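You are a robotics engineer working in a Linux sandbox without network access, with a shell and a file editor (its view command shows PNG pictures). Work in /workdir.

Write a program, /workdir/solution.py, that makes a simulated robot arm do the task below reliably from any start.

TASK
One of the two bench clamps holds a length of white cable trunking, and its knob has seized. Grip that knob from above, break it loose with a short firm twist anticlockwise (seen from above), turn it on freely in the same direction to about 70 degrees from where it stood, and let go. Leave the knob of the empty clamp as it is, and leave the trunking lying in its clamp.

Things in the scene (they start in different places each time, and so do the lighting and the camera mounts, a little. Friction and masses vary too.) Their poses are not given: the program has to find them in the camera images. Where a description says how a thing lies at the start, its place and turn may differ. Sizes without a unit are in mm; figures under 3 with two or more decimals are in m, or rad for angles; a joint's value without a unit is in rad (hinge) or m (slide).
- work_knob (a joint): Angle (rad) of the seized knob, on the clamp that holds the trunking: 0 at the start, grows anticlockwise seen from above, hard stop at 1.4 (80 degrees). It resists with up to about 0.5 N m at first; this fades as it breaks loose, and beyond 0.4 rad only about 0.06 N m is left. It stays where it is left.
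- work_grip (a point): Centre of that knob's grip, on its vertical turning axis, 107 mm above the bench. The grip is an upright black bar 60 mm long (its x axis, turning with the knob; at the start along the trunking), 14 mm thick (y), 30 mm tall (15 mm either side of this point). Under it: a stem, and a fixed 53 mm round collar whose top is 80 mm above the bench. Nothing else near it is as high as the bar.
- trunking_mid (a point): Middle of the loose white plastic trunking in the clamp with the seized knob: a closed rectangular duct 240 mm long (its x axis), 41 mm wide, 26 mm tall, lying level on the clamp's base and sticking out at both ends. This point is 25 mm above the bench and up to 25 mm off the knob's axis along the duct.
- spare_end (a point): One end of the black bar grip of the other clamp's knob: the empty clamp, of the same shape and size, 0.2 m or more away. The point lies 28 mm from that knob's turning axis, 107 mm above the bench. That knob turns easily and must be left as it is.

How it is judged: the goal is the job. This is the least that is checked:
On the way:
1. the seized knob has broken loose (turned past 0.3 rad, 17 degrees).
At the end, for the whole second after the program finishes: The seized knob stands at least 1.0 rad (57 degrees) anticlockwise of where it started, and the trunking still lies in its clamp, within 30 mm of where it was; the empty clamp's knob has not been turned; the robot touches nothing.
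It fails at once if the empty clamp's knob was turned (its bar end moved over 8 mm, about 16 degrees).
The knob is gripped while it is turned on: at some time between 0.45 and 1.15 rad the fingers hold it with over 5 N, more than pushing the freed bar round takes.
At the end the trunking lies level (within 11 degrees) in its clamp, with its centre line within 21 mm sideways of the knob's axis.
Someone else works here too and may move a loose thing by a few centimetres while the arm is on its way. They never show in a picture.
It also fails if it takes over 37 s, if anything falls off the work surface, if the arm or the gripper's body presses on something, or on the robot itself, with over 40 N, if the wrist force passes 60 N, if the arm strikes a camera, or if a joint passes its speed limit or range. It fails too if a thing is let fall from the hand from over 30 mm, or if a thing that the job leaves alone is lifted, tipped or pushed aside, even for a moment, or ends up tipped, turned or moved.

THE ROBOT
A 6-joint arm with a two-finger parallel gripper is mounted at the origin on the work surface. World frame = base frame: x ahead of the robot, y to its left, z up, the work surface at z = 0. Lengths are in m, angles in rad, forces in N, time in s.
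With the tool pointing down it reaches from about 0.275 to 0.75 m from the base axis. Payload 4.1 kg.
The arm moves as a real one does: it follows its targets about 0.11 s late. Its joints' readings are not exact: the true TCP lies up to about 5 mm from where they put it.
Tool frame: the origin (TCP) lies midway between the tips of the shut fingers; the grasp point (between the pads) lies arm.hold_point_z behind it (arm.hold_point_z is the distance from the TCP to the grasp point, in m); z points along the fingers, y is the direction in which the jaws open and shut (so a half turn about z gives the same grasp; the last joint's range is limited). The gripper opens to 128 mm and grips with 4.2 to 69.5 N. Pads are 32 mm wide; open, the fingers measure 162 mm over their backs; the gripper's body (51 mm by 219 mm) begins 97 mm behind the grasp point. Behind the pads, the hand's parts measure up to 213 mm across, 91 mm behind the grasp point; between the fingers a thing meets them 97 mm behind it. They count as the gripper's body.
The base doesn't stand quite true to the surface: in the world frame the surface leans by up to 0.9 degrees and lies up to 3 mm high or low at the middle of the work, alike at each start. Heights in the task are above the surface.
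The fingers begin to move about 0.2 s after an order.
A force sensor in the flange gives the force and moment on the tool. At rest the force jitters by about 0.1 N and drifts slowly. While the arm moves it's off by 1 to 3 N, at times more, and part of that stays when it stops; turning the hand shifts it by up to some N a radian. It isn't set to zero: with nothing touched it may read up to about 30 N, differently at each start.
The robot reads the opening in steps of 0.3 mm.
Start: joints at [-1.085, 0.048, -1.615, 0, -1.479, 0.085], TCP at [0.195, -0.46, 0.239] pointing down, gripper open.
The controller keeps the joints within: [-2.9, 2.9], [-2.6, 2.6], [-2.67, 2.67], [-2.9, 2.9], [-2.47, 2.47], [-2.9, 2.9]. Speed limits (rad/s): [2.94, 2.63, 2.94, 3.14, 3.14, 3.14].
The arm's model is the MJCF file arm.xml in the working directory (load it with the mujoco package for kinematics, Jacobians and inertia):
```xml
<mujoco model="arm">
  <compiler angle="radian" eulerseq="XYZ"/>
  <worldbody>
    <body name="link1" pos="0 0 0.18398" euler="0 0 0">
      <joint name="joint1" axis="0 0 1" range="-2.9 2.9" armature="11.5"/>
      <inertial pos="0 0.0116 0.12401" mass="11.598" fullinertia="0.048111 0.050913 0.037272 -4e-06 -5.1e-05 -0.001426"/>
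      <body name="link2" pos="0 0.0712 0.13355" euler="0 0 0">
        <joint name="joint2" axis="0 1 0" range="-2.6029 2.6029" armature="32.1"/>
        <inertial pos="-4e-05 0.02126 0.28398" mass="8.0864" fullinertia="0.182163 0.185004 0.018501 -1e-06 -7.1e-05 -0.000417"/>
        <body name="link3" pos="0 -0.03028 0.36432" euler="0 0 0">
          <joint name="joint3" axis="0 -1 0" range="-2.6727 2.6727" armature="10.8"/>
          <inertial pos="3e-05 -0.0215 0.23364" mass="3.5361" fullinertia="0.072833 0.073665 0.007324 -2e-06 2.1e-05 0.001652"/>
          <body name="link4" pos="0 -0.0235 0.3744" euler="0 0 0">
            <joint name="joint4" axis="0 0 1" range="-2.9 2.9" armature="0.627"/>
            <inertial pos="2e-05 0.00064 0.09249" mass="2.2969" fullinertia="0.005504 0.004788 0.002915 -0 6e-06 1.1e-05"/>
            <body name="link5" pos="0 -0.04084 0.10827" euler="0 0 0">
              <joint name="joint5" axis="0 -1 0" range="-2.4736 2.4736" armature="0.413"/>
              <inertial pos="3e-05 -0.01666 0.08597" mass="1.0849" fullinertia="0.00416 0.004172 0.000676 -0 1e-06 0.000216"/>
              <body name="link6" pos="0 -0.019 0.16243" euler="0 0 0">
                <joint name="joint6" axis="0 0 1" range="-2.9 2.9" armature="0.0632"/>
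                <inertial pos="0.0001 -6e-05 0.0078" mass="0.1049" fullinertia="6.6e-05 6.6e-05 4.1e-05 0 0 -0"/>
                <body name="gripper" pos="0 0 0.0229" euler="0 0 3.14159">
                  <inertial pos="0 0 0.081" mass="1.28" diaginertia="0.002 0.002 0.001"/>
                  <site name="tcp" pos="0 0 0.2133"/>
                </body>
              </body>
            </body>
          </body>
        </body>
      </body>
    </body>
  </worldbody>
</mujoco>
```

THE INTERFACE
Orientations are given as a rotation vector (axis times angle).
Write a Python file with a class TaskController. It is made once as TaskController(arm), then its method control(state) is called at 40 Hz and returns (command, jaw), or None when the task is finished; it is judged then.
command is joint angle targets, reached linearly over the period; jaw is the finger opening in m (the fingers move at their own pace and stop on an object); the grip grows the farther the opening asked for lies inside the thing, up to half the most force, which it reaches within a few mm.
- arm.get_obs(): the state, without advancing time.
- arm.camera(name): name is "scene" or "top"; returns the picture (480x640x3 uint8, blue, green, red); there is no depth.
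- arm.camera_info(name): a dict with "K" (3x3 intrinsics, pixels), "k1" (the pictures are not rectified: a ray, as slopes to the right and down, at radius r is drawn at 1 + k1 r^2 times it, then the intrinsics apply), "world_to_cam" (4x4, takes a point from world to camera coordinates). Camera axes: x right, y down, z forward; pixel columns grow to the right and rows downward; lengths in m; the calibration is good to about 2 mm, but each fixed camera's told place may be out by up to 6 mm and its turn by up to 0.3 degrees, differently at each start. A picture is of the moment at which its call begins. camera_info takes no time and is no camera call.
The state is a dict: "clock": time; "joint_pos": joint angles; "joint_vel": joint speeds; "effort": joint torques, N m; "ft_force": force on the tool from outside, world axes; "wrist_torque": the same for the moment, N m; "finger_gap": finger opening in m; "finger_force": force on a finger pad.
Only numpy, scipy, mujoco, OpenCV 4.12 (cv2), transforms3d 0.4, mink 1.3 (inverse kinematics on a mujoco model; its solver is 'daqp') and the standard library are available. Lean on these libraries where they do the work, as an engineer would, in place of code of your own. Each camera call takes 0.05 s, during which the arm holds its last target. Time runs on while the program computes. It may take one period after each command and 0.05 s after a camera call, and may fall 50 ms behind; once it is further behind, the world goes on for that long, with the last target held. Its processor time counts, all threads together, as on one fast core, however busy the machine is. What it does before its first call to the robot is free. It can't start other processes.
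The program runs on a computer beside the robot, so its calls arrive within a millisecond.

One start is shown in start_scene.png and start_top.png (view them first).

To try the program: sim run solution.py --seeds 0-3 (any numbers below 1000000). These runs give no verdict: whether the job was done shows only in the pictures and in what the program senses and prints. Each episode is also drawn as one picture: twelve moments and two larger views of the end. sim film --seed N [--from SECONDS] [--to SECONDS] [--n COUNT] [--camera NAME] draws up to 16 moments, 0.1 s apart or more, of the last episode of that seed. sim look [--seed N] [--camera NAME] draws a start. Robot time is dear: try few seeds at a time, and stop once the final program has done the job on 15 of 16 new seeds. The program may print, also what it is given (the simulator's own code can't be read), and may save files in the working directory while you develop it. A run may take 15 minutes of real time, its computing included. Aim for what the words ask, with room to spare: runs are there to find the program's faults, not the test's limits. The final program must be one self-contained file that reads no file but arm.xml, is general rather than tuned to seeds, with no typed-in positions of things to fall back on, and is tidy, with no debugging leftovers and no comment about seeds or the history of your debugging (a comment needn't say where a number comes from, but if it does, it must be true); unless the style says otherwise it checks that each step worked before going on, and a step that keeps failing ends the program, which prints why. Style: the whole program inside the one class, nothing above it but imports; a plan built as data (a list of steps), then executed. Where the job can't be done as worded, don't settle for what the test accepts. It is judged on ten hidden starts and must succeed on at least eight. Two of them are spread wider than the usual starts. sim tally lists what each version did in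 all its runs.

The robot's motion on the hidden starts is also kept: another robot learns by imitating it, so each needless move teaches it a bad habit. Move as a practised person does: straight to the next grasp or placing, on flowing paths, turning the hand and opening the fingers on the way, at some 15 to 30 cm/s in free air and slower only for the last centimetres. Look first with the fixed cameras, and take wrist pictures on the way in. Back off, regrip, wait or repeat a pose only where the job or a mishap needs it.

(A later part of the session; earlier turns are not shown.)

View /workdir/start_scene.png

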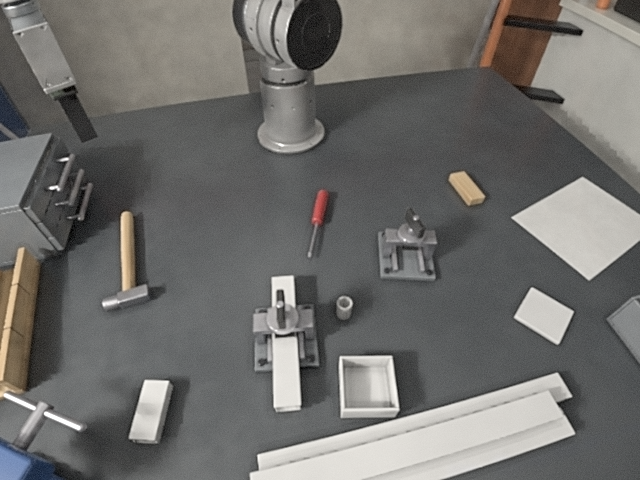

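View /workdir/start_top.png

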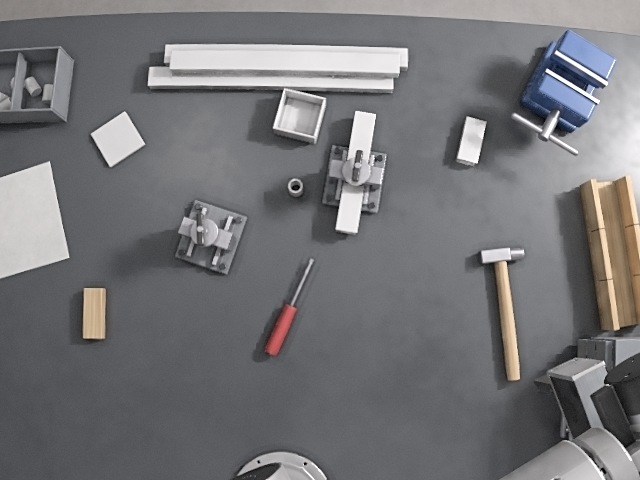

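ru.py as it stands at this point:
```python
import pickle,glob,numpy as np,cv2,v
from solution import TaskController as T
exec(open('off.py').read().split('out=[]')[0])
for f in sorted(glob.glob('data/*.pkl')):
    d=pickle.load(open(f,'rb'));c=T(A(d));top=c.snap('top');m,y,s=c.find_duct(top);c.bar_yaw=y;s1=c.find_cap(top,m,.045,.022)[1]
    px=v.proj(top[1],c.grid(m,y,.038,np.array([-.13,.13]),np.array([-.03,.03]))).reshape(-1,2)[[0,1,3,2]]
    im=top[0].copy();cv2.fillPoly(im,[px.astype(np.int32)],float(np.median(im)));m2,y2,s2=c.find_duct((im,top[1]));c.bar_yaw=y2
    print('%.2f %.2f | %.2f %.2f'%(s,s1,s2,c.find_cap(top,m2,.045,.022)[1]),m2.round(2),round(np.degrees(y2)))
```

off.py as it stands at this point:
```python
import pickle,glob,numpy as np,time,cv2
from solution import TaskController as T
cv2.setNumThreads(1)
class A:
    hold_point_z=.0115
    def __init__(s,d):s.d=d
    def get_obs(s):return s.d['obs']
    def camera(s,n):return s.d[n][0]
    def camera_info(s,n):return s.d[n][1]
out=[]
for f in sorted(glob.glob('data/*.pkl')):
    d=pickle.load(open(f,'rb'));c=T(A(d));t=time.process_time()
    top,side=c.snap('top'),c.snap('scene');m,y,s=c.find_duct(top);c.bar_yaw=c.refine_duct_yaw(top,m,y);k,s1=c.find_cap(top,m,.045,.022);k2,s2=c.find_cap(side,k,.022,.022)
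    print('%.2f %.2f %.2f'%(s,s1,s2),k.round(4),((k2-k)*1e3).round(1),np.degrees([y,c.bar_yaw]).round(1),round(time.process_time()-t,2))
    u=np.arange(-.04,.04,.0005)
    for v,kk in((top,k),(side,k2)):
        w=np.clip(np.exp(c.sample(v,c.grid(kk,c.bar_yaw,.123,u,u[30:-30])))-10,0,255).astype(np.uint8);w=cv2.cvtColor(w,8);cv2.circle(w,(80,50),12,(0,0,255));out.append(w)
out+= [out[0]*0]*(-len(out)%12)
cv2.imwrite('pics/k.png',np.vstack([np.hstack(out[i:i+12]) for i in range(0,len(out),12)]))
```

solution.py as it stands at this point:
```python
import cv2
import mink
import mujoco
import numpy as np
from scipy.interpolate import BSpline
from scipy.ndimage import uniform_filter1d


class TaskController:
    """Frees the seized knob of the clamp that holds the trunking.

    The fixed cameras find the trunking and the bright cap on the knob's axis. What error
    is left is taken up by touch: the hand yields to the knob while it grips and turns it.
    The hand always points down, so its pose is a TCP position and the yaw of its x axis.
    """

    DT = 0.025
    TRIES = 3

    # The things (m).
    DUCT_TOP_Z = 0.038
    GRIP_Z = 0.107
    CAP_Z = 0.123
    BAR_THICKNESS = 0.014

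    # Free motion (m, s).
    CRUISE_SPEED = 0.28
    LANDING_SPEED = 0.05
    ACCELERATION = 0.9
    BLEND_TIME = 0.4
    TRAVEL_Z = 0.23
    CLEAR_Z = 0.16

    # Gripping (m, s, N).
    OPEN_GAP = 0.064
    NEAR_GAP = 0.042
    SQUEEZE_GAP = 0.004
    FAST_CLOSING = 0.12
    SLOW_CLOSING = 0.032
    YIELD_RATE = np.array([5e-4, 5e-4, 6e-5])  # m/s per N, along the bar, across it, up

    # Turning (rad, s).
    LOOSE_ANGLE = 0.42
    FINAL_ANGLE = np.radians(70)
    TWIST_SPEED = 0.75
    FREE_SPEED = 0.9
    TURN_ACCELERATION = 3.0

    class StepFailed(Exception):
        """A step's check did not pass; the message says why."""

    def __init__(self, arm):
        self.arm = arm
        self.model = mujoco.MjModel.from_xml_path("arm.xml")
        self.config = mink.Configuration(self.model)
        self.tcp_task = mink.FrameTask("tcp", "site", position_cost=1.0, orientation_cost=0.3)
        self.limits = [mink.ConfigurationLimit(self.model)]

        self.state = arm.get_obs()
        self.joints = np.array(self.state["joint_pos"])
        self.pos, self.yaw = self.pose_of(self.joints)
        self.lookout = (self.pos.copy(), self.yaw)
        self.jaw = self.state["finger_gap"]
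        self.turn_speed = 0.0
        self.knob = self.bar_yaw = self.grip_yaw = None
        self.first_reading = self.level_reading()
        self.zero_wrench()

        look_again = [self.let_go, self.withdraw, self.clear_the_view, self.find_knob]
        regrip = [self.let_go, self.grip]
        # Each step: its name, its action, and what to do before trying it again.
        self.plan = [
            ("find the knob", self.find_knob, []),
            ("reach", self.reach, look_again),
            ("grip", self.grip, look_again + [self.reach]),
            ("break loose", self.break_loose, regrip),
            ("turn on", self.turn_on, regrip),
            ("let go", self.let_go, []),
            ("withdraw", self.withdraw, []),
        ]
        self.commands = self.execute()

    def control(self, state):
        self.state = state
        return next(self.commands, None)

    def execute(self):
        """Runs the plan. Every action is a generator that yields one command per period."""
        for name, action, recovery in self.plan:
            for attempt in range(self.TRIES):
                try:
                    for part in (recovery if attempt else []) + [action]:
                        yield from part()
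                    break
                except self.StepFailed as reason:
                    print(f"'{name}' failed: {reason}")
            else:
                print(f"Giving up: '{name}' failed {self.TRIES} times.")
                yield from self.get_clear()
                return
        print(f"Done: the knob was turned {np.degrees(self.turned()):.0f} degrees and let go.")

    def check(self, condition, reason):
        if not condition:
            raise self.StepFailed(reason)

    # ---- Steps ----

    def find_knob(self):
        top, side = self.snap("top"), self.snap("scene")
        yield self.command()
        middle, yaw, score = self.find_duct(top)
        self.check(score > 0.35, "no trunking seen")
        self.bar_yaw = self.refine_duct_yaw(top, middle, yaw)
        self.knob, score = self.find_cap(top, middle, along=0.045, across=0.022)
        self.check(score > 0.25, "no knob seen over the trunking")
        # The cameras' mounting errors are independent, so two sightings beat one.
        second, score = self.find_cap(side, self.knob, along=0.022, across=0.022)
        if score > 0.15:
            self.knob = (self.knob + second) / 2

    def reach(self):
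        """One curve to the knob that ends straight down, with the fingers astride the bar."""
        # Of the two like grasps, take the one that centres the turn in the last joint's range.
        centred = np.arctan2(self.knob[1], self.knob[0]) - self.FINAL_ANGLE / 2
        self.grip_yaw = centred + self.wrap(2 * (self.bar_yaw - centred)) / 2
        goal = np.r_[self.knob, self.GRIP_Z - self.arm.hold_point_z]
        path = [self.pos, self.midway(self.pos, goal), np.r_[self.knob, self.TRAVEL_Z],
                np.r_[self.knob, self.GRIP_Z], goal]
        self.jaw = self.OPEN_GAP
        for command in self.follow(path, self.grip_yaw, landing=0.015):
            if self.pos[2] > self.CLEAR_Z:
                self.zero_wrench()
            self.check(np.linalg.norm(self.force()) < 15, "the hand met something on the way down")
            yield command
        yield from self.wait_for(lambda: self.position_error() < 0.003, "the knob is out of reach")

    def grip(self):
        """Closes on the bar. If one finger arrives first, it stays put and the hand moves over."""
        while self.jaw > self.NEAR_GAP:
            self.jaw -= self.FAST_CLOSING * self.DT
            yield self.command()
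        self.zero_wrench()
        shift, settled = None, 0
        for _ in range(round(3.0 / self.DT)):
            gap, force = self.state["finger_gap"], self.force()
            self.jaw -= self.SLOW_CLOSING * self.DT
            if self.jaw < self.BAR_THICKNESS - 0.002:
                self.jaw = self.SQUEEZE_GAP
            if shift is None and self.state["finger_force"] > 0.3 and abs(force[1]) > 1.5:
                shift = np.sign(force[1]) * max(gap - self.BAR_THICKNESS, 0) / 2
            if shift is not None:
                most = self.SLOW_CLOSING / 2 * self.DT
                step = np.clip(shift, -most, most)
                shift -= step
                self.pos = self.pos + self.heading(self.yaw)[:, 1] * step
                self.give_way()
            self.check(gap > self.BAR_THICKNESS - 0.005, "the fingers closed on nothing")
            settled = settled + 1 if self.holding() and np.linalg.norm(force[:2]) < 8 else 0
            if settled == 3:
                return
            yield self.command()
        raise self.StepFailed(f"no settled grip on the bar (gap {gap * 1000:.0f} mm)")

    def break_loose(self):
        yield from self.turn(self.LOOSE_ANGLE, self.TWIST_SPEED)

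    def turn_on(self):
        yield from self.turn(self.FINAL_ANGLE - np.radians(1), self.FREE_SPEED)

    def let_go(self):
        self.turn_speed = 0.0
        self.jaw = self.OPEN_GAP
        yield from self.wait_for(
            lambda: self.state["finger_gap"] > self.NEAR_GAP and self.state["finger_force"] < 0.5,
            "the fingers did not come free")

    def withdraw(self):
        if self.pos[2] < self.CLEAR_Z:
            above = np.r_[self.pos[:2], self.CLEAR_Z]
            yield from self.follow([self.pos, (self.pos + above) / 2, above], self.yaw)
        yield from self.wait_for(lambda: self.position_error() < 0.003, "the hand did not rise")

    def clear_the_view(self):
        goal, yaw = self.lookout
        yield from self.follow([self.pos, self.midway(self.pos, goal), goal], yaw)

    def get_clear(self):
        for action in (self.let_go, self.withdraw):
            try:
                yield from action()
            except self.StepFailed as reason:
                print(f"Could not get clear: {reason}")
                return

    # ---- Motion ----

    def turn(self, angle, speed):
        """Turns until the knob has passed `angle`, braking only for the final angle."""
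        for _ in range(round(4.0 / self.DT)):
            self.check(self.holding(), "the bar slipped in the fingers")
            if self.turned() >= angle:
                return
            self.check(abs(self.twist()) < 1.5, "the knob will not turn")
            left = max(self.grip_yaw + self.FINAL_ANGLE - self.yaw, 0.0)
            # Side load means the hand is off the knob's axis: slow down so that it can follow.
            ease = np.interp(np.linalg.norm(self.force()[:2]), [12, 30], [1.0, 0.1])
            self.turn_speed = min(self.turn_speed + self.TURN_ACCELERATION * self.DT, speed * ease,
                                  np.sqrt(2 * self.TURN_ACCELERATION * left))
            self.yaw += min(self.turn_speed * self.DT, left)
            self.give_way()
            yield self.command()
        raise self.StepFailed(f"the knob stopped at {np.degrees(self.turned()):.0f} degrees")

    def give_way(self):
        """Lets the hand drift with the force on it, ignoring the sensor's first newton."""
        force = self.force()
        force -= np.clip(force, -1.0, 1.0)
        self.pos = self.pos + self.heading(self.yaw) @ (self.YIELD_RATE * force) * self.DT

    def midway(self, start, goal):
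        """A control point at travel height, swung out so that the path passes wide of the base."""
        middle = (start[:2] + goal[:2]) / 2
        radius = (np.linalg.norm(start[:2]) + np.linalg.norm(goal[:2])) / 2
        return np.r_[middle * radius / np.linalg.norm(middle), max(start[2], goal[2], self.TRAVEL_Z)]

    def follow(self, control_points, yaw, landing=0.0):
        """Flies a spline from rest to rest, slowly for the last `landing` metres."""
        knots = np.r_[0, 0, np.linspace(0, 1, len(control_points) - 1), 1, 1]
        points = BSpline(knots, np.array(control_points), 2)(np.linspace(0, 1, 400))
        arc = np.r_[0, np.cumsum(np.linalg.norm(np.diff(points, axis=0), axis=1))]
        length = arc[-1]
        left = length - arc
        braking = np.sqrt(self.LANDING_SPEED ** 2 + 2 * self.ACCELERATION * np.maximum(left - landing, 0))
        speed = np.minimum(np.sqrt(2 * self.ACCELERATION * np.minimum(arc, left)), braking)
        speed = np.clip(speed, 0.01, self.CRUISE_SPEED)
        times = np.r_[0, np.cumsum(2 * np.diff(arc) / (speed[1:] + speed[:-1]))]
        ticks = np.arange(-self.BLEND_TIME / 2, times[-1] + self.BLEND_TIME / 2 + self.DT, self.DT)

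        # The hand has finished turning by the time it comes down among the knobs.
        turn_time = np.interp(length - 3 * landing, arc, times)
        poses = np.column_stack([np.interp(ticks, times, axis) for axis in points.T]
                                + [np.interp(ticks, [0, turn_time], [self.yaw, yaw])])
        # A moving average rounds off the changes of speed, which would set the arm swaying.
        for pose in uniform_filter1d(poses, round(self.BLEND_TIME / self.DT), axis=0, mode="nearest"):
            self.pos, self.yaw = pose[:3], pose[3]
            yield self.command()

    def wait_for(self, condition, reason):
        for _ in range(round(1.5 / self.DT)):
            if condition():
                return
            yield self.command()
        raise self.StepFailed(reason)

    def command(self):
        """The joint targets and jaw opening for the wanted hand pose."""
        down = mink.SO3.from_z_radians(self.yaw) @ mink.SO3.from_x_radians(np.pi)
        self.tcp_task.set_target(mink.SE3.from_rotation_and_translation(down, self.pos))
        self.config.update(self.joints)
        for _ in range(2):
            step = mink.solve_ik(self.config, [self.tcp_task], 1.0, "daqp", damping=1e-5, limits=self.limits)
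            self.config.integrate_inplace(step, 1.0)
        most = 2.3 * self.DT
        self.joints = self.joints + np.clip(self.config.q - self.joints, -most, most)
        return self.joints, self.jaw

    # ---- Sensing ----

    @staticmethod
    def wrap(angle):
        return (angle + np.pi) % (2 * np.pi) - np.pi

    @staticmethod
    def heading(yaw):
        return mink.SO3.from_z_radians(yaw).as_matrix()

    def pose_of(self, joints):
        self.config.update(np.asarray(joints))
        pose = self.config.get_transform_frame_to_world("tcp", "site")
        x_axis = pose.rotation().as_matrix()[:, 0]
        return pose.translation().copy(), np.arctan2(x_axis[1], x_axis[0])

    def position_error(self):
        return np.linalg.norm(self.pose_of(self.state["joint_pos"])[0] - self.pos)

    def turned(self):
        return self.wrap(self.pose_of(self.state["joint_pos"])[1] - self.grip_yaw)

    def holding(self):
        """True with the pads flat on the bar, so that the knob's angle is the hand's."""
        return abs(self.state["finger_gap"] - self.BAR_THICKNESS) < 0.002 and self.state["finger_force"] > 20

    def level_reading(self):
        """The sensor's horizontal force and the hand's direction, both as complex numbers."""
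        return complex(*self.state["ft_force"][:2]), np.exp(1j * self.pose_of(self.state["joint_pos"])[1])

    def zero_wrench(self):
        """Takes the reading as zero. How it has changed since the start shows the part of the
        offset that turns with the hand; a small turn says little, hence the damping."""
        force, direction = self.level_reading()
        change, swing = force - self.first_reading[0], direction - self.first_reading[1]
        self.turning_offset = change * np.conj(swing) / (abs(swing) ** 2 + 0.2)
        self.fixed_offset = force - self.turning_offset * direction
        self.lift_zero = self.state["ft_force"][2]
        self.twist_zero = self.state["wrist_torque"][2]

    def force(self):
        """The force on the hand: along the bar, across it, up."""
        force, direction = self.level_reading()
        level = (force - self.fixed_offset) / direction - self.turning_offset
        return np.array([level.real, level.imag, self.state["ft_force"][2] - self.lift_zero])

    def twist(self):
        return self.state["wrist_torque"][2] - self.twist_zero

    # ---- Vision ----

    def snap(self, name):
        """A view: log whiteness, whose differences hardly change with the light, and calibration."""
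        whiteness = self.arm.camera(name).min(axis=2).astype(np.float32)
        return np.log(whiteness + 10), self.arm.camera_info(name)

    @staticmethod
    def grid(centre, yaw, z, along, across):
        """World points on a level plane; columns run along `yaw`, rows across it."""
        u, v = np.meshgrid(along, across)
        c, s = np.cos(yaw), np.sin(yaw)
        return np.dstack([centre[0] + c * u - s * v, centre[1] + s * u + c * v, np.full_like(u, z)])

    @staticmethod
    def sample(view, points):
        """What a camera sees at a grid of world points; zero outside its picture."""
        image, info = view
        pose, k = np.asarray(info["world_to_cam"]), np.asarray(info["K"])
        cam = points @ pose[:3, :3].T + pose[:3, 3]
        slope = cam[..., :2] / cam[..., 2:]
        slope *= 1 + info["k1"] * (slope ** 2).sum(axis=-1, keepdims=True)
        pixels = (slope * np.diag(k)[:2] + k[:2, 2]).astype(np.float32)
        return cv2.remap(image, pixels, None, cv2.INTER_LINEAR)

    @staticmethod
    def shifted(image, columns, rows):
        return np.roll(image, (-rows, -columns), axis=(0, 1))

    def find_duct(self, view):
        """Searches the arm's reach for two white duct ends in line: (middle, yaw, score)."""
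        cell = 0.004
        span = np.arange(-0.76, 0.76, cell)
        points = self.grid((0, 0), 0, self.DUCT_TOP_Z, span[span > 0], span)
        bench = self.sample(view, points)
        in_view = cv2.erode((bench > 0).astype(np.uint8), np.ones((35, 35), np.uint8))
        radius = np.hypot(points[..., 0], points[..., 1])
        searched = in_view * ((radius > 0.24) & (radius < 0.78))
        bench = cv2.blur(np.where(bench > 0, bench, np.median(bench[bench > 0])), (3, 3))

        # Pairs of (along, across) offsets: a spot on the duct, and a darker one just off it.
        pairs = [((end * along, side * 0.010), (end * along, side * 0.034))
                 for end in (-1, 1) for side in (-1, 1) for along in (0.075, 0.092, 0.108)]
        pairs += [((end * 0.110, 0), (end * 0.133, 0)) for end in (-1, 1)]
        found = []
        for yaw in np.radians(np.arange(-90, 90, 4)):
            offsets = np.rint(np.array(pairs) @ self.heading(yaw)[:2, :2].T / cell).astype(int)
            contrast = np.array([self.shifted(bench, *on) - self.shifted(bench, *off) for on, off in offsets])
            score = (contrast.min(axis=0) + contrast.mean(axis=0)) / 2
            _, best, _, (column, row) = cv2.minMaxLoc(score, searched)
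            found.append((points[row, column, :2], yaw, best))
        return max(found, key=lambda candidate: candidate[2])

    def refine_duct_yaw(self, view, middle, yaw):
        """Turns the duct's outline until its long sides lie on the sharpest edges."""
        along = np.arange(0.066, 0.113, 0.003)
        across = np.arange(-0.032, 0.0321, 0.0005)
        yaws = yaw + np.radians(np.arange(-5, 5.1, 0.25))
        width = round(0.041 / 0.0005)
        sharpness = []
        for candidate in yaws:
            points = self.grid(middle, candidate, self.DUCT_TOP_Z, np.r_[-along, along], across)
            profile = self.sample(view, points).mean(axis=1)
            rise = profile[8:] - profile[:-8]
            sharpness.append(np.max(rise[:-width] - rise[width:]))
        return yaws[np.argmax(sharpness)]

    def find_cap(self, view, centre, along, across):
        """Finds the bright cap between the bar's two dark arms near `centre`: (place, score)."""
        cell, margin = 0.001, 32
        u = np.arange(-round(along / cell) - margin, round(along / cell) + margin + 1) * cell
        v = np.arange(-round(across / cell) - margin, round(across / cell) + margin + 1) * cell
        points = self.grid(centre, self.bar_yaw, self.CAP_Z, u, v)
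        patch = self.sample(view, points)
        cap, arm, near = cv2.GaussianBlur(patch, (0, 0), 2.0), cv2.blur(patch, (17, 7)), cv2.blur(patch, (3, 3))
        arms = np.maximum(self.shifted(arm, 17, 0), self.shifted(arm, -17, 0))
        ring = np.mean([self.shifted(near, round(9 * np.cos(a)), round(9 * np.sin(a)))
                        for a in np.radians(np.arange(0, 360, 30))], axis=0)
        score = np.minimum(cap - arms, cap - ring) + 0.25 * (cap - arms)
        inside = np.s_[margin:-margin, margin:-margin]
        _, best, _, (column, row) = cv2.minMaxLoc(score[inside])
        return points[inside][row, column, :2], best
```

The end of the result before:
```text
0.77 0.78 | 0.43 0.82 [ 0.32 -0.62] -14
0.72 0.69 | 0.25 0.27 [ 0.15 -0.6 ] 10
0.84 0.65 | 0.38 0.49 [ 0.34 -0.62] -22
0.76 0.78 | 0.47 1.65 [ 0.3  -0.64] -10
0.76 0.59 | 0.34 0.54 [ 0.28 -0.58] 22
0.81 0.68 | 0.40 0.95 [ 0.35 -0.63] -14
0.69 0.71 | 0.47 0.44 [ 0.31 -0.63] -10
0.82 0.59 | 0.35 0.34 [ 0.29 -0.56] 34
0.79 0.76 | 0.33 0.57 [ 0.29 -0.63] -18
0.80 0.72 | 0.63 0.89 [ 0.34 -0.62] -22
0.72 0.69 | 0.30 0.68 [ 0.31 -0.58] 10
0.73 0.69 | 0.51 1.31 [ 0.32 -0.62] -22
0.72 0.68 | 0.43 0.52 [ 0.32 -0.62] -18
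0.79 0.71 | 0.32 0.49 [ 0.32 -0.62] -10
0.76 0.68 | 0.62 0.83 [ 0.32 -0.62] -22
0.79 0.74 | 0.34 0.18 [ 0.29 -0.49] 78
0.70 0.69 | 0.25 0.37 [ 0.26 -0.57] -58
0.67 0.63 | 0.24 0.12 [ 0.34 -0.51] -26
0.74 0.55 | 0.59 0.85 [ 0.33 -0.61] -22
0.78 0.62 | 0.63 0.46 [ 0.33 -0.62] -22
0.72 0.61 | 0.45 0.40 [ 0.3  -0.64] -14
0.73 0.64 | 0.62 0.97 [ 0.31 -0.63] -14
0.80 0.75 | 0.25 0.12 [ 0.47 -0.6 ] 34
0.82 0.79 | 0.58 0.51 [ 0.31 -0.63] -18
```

```bash
cd /workdir; cat > t.py <<'E'
import pickle,glob,numpy as np,cv2,v
from solution import TaskController as T
exec(open('off.py').read().split('out=[]')[0])
o=[]
for i in (9,14,19):
    d=pickle.load(open(sorted(glob.glob('data/*.pkl'))[i],'rb'));c=T(A(d));im=d['top'][0].copy()
    px=v.proj(d['top'][1],c.grid((.33,-.62),np.radians(-22),.038,np.array([-.12,.12]),np.array([-.02,.02]))).reshape(-1,2)[[0,1,3,2]]
    cv2.polylines(im,[px.astype(np.int32)],True,(0,0,255));o.append(cv2.resize(im[200:,440:],None,fx=2.5,fy=2.5))
cv2.imwrite('pics/t.png',np.hstack(o))
E
python3 t.py
```

View /workdir/pics/t.png

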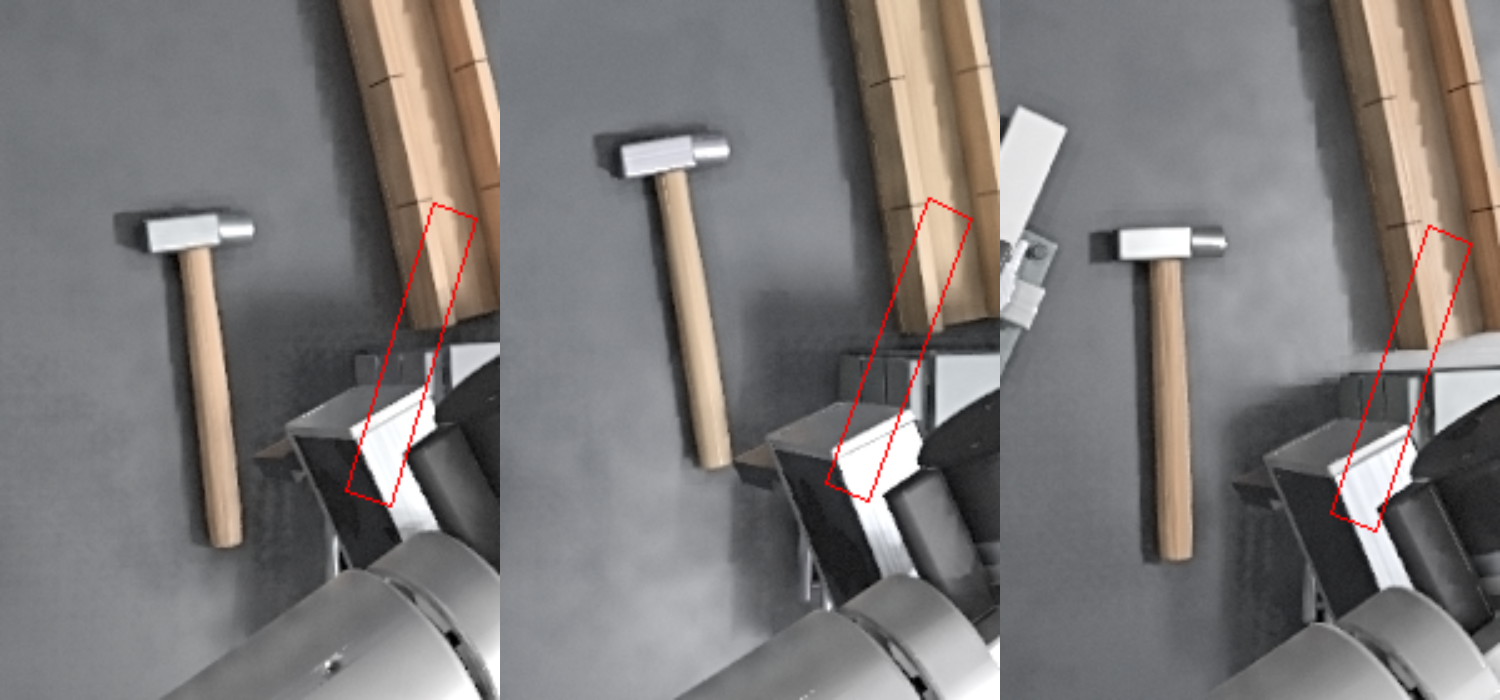

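```bash
cd /workdir; python3 - <<'E'
s=open('solution.py').read()
a=s.index("            contrast = np.array([");b=s.index("            _, best, _, (column, row) = cv2.minMaxLoc(score, searched)")
s=s[:a]+'''            on, off = (np.array([self.shifted(bench, *offset) for offset in spots])
                       for spots in offsets.transpose(1, 0, 2))
            # Capped contrast and even whiteness keep shiny metal from passing for the duct.
            contrast = np.minimum(on - off, 0.7)
            score = (contrast.min(axis=0) + contrast.mean(axis=0)) / 2 - on.std(axis=0)
'''+s[b:]
s=s.replace("cv2.blur(np.where(bench > 0, bench, np.median(bench[bench > 0])), (3, 3))","cv2.blur(bench, (3, 3))")
open('solution.py','w').write(s)
E
python3 ru.py; python3 off.py
```

```text
0.68 0.78 | 0.12 0.02 [0.19 0.49] 30
0.58 0.69 | 0.15 0.22 [ 0.17 -0.6 ] 10
0.69 0.65 | 0.16 0.01 [0.52 0.54] -26
0.65 0.78 | 0.15 0.04 [ 0.74 -0.18] 86
0.67 0.59 | 0.16 0.01 [0.54 0.52] 50
0.66 0.67 | 0.27 0.95 [ 0.35 -0.63] -14
0.62 0.71 | 0.17 0.49 [ 0.17 -0.66] 34
0.69 0.59 | 0.14 0.02 [0.54 0.53] -18
0.69 0.76 | 0.15 0.05 [ 0.18 -0.61] 26
0.69 0.72 | 0.25 0.89 [ 0.35 -0.62] -22
0.65 0.69 | 0.15 0.02 [ 0.74 -0.22] -86
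0.65 0.69 | 0.22 1.31 [ 0.32 -0.62] -22
0.67 0.68 | 0.23 0.24 [ 0.16 -0.64] 22
0.67 0.71 | 0.15 0.02 [ 0.74 -0.14] -90
0.62 0.68 | 0.24 0.83 [ 0.32 -0.62] -22
0.65 0.74 | 0.15 0.01 [0.53 0.52] 50
0.62 0.69 | 0.16 0.01 [0.73 0.2 ] -90
0.60 0.63 | 0.13 0.46 [0.74 0.02] 86
0.61 0.55 | 0.24 0.85 [ 0.34 -0.61] -22
0.65 0.62 | 0.28 0.56 [ 0.33 -0.62] -22
0.61 0.61 | 0.18 0.83 [ 0.16 -0.64] 6
0.65 0.64 | 0.17 0.52 [ 0.32 -0.63] -14
0.67 0.75 | 0.14 0.04 [0.74 0.16] -86
0.69 0.79 | 0.19 0.51 [ 0.32 -0.64] -18
0.68 0.78 0.83 [0.4392 0.2438] [-11.   -0.5] [-2.  -2.8] 0.46
0.58 0.69 0.53 [ 0.4095 -0.105 ] [10.6 -8.1] [38.  39.5] 0.43
0.69 0.64 0.74 [0.5685 0.2641] [-0.7  4.9] [-30.  -28.2] 0.44
0.65 0.77 0.69 [0.492  0.2679] [-5.  -1.1] [2.  1.5] 0.41
0.67 0.58 0.73 [ 0.454  -0.2102] [3.8 3.2] [-14.  -13.3] 0.4
0.66 0.67 0.61 [ 0.5568 -0.2368] [ 3.5 -3.5] [6. 8.] 0.38
0.62 0.71 0.79 [0.4913 0.1726] [ 9.5 -2.5] [10.   9.2] 0.31
0.69 0.59 0.40 [ 0.4996 -0.074 ] [1.4 1.7] [-14.  -12.3] 0.36
0.69 0.77 0.84 [0.457  0.2429] [ 7. -0.] [ 2.  -0.2] 0.34
0.69 0.72 0.87 [ 0.569  -0.2118] [-8.   0.6] [-6. -4.] 0.32
0.65 0.70 0.97 [0.5934 0.1789] [ 6.5 -2.7] [-22.  -22.8] 0.28
0.65 0.68 0.77 [ 0.5873 -0.0559] [-6.5 -2.9] [18. 16.] 0.27
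0.67 0.68 0.60 [0.5992 0.0807] [-0.2  2.8] [-42.  -41.5] 0.29
0.67 0.71 1.03 [ 0.5542 -0.2006] [ 5.1 -0.2] [-14.  -13.5] 0.28
0.62 0.68 0.69 [ 0.5747 -0.1367] [ 3.  -2.6] [50.  49.2] 0.29
0.65 0.73 0.84 [ 0.5008 -0.3377] [12.2 13.8] [6.  3.5] 0.31
0.62 0.69 0.87 [0.5192 0.3239] [ 3.5 -9.2] [-6. -3.] 0.31
0.60 0.63 0.73 [0.575  0.1848] [10.3 -6.6] [2.  2.5] 0.32
0.61 0.53 0.68 [ 0.4561 -0.3055] [9.1 2.5] [-58.  -56.3] 0.39
0.65 0.64 0.65 [ 0.4091 -0.2702] [-6.1 -3.8] [-22.  -24.8] 0.29
0.61 0.61 0.90 [ 0.6269 -0.279 ] [0. 2.] [-2.  -1.2] 0.29
0.65 0.64 0.68 [0.5202 0.2579] [-8.8 -6. ] [-14.  -14.8] 0.26
0.67 0.75 0.47 [ 0.5117 -0.2201] [1.1 5.3] [10.  10.5] 0.27
0.69 0.79 0.39 [0.5124 0.1035] [-2.5  1.6] [-34. -33.] 0.26
```

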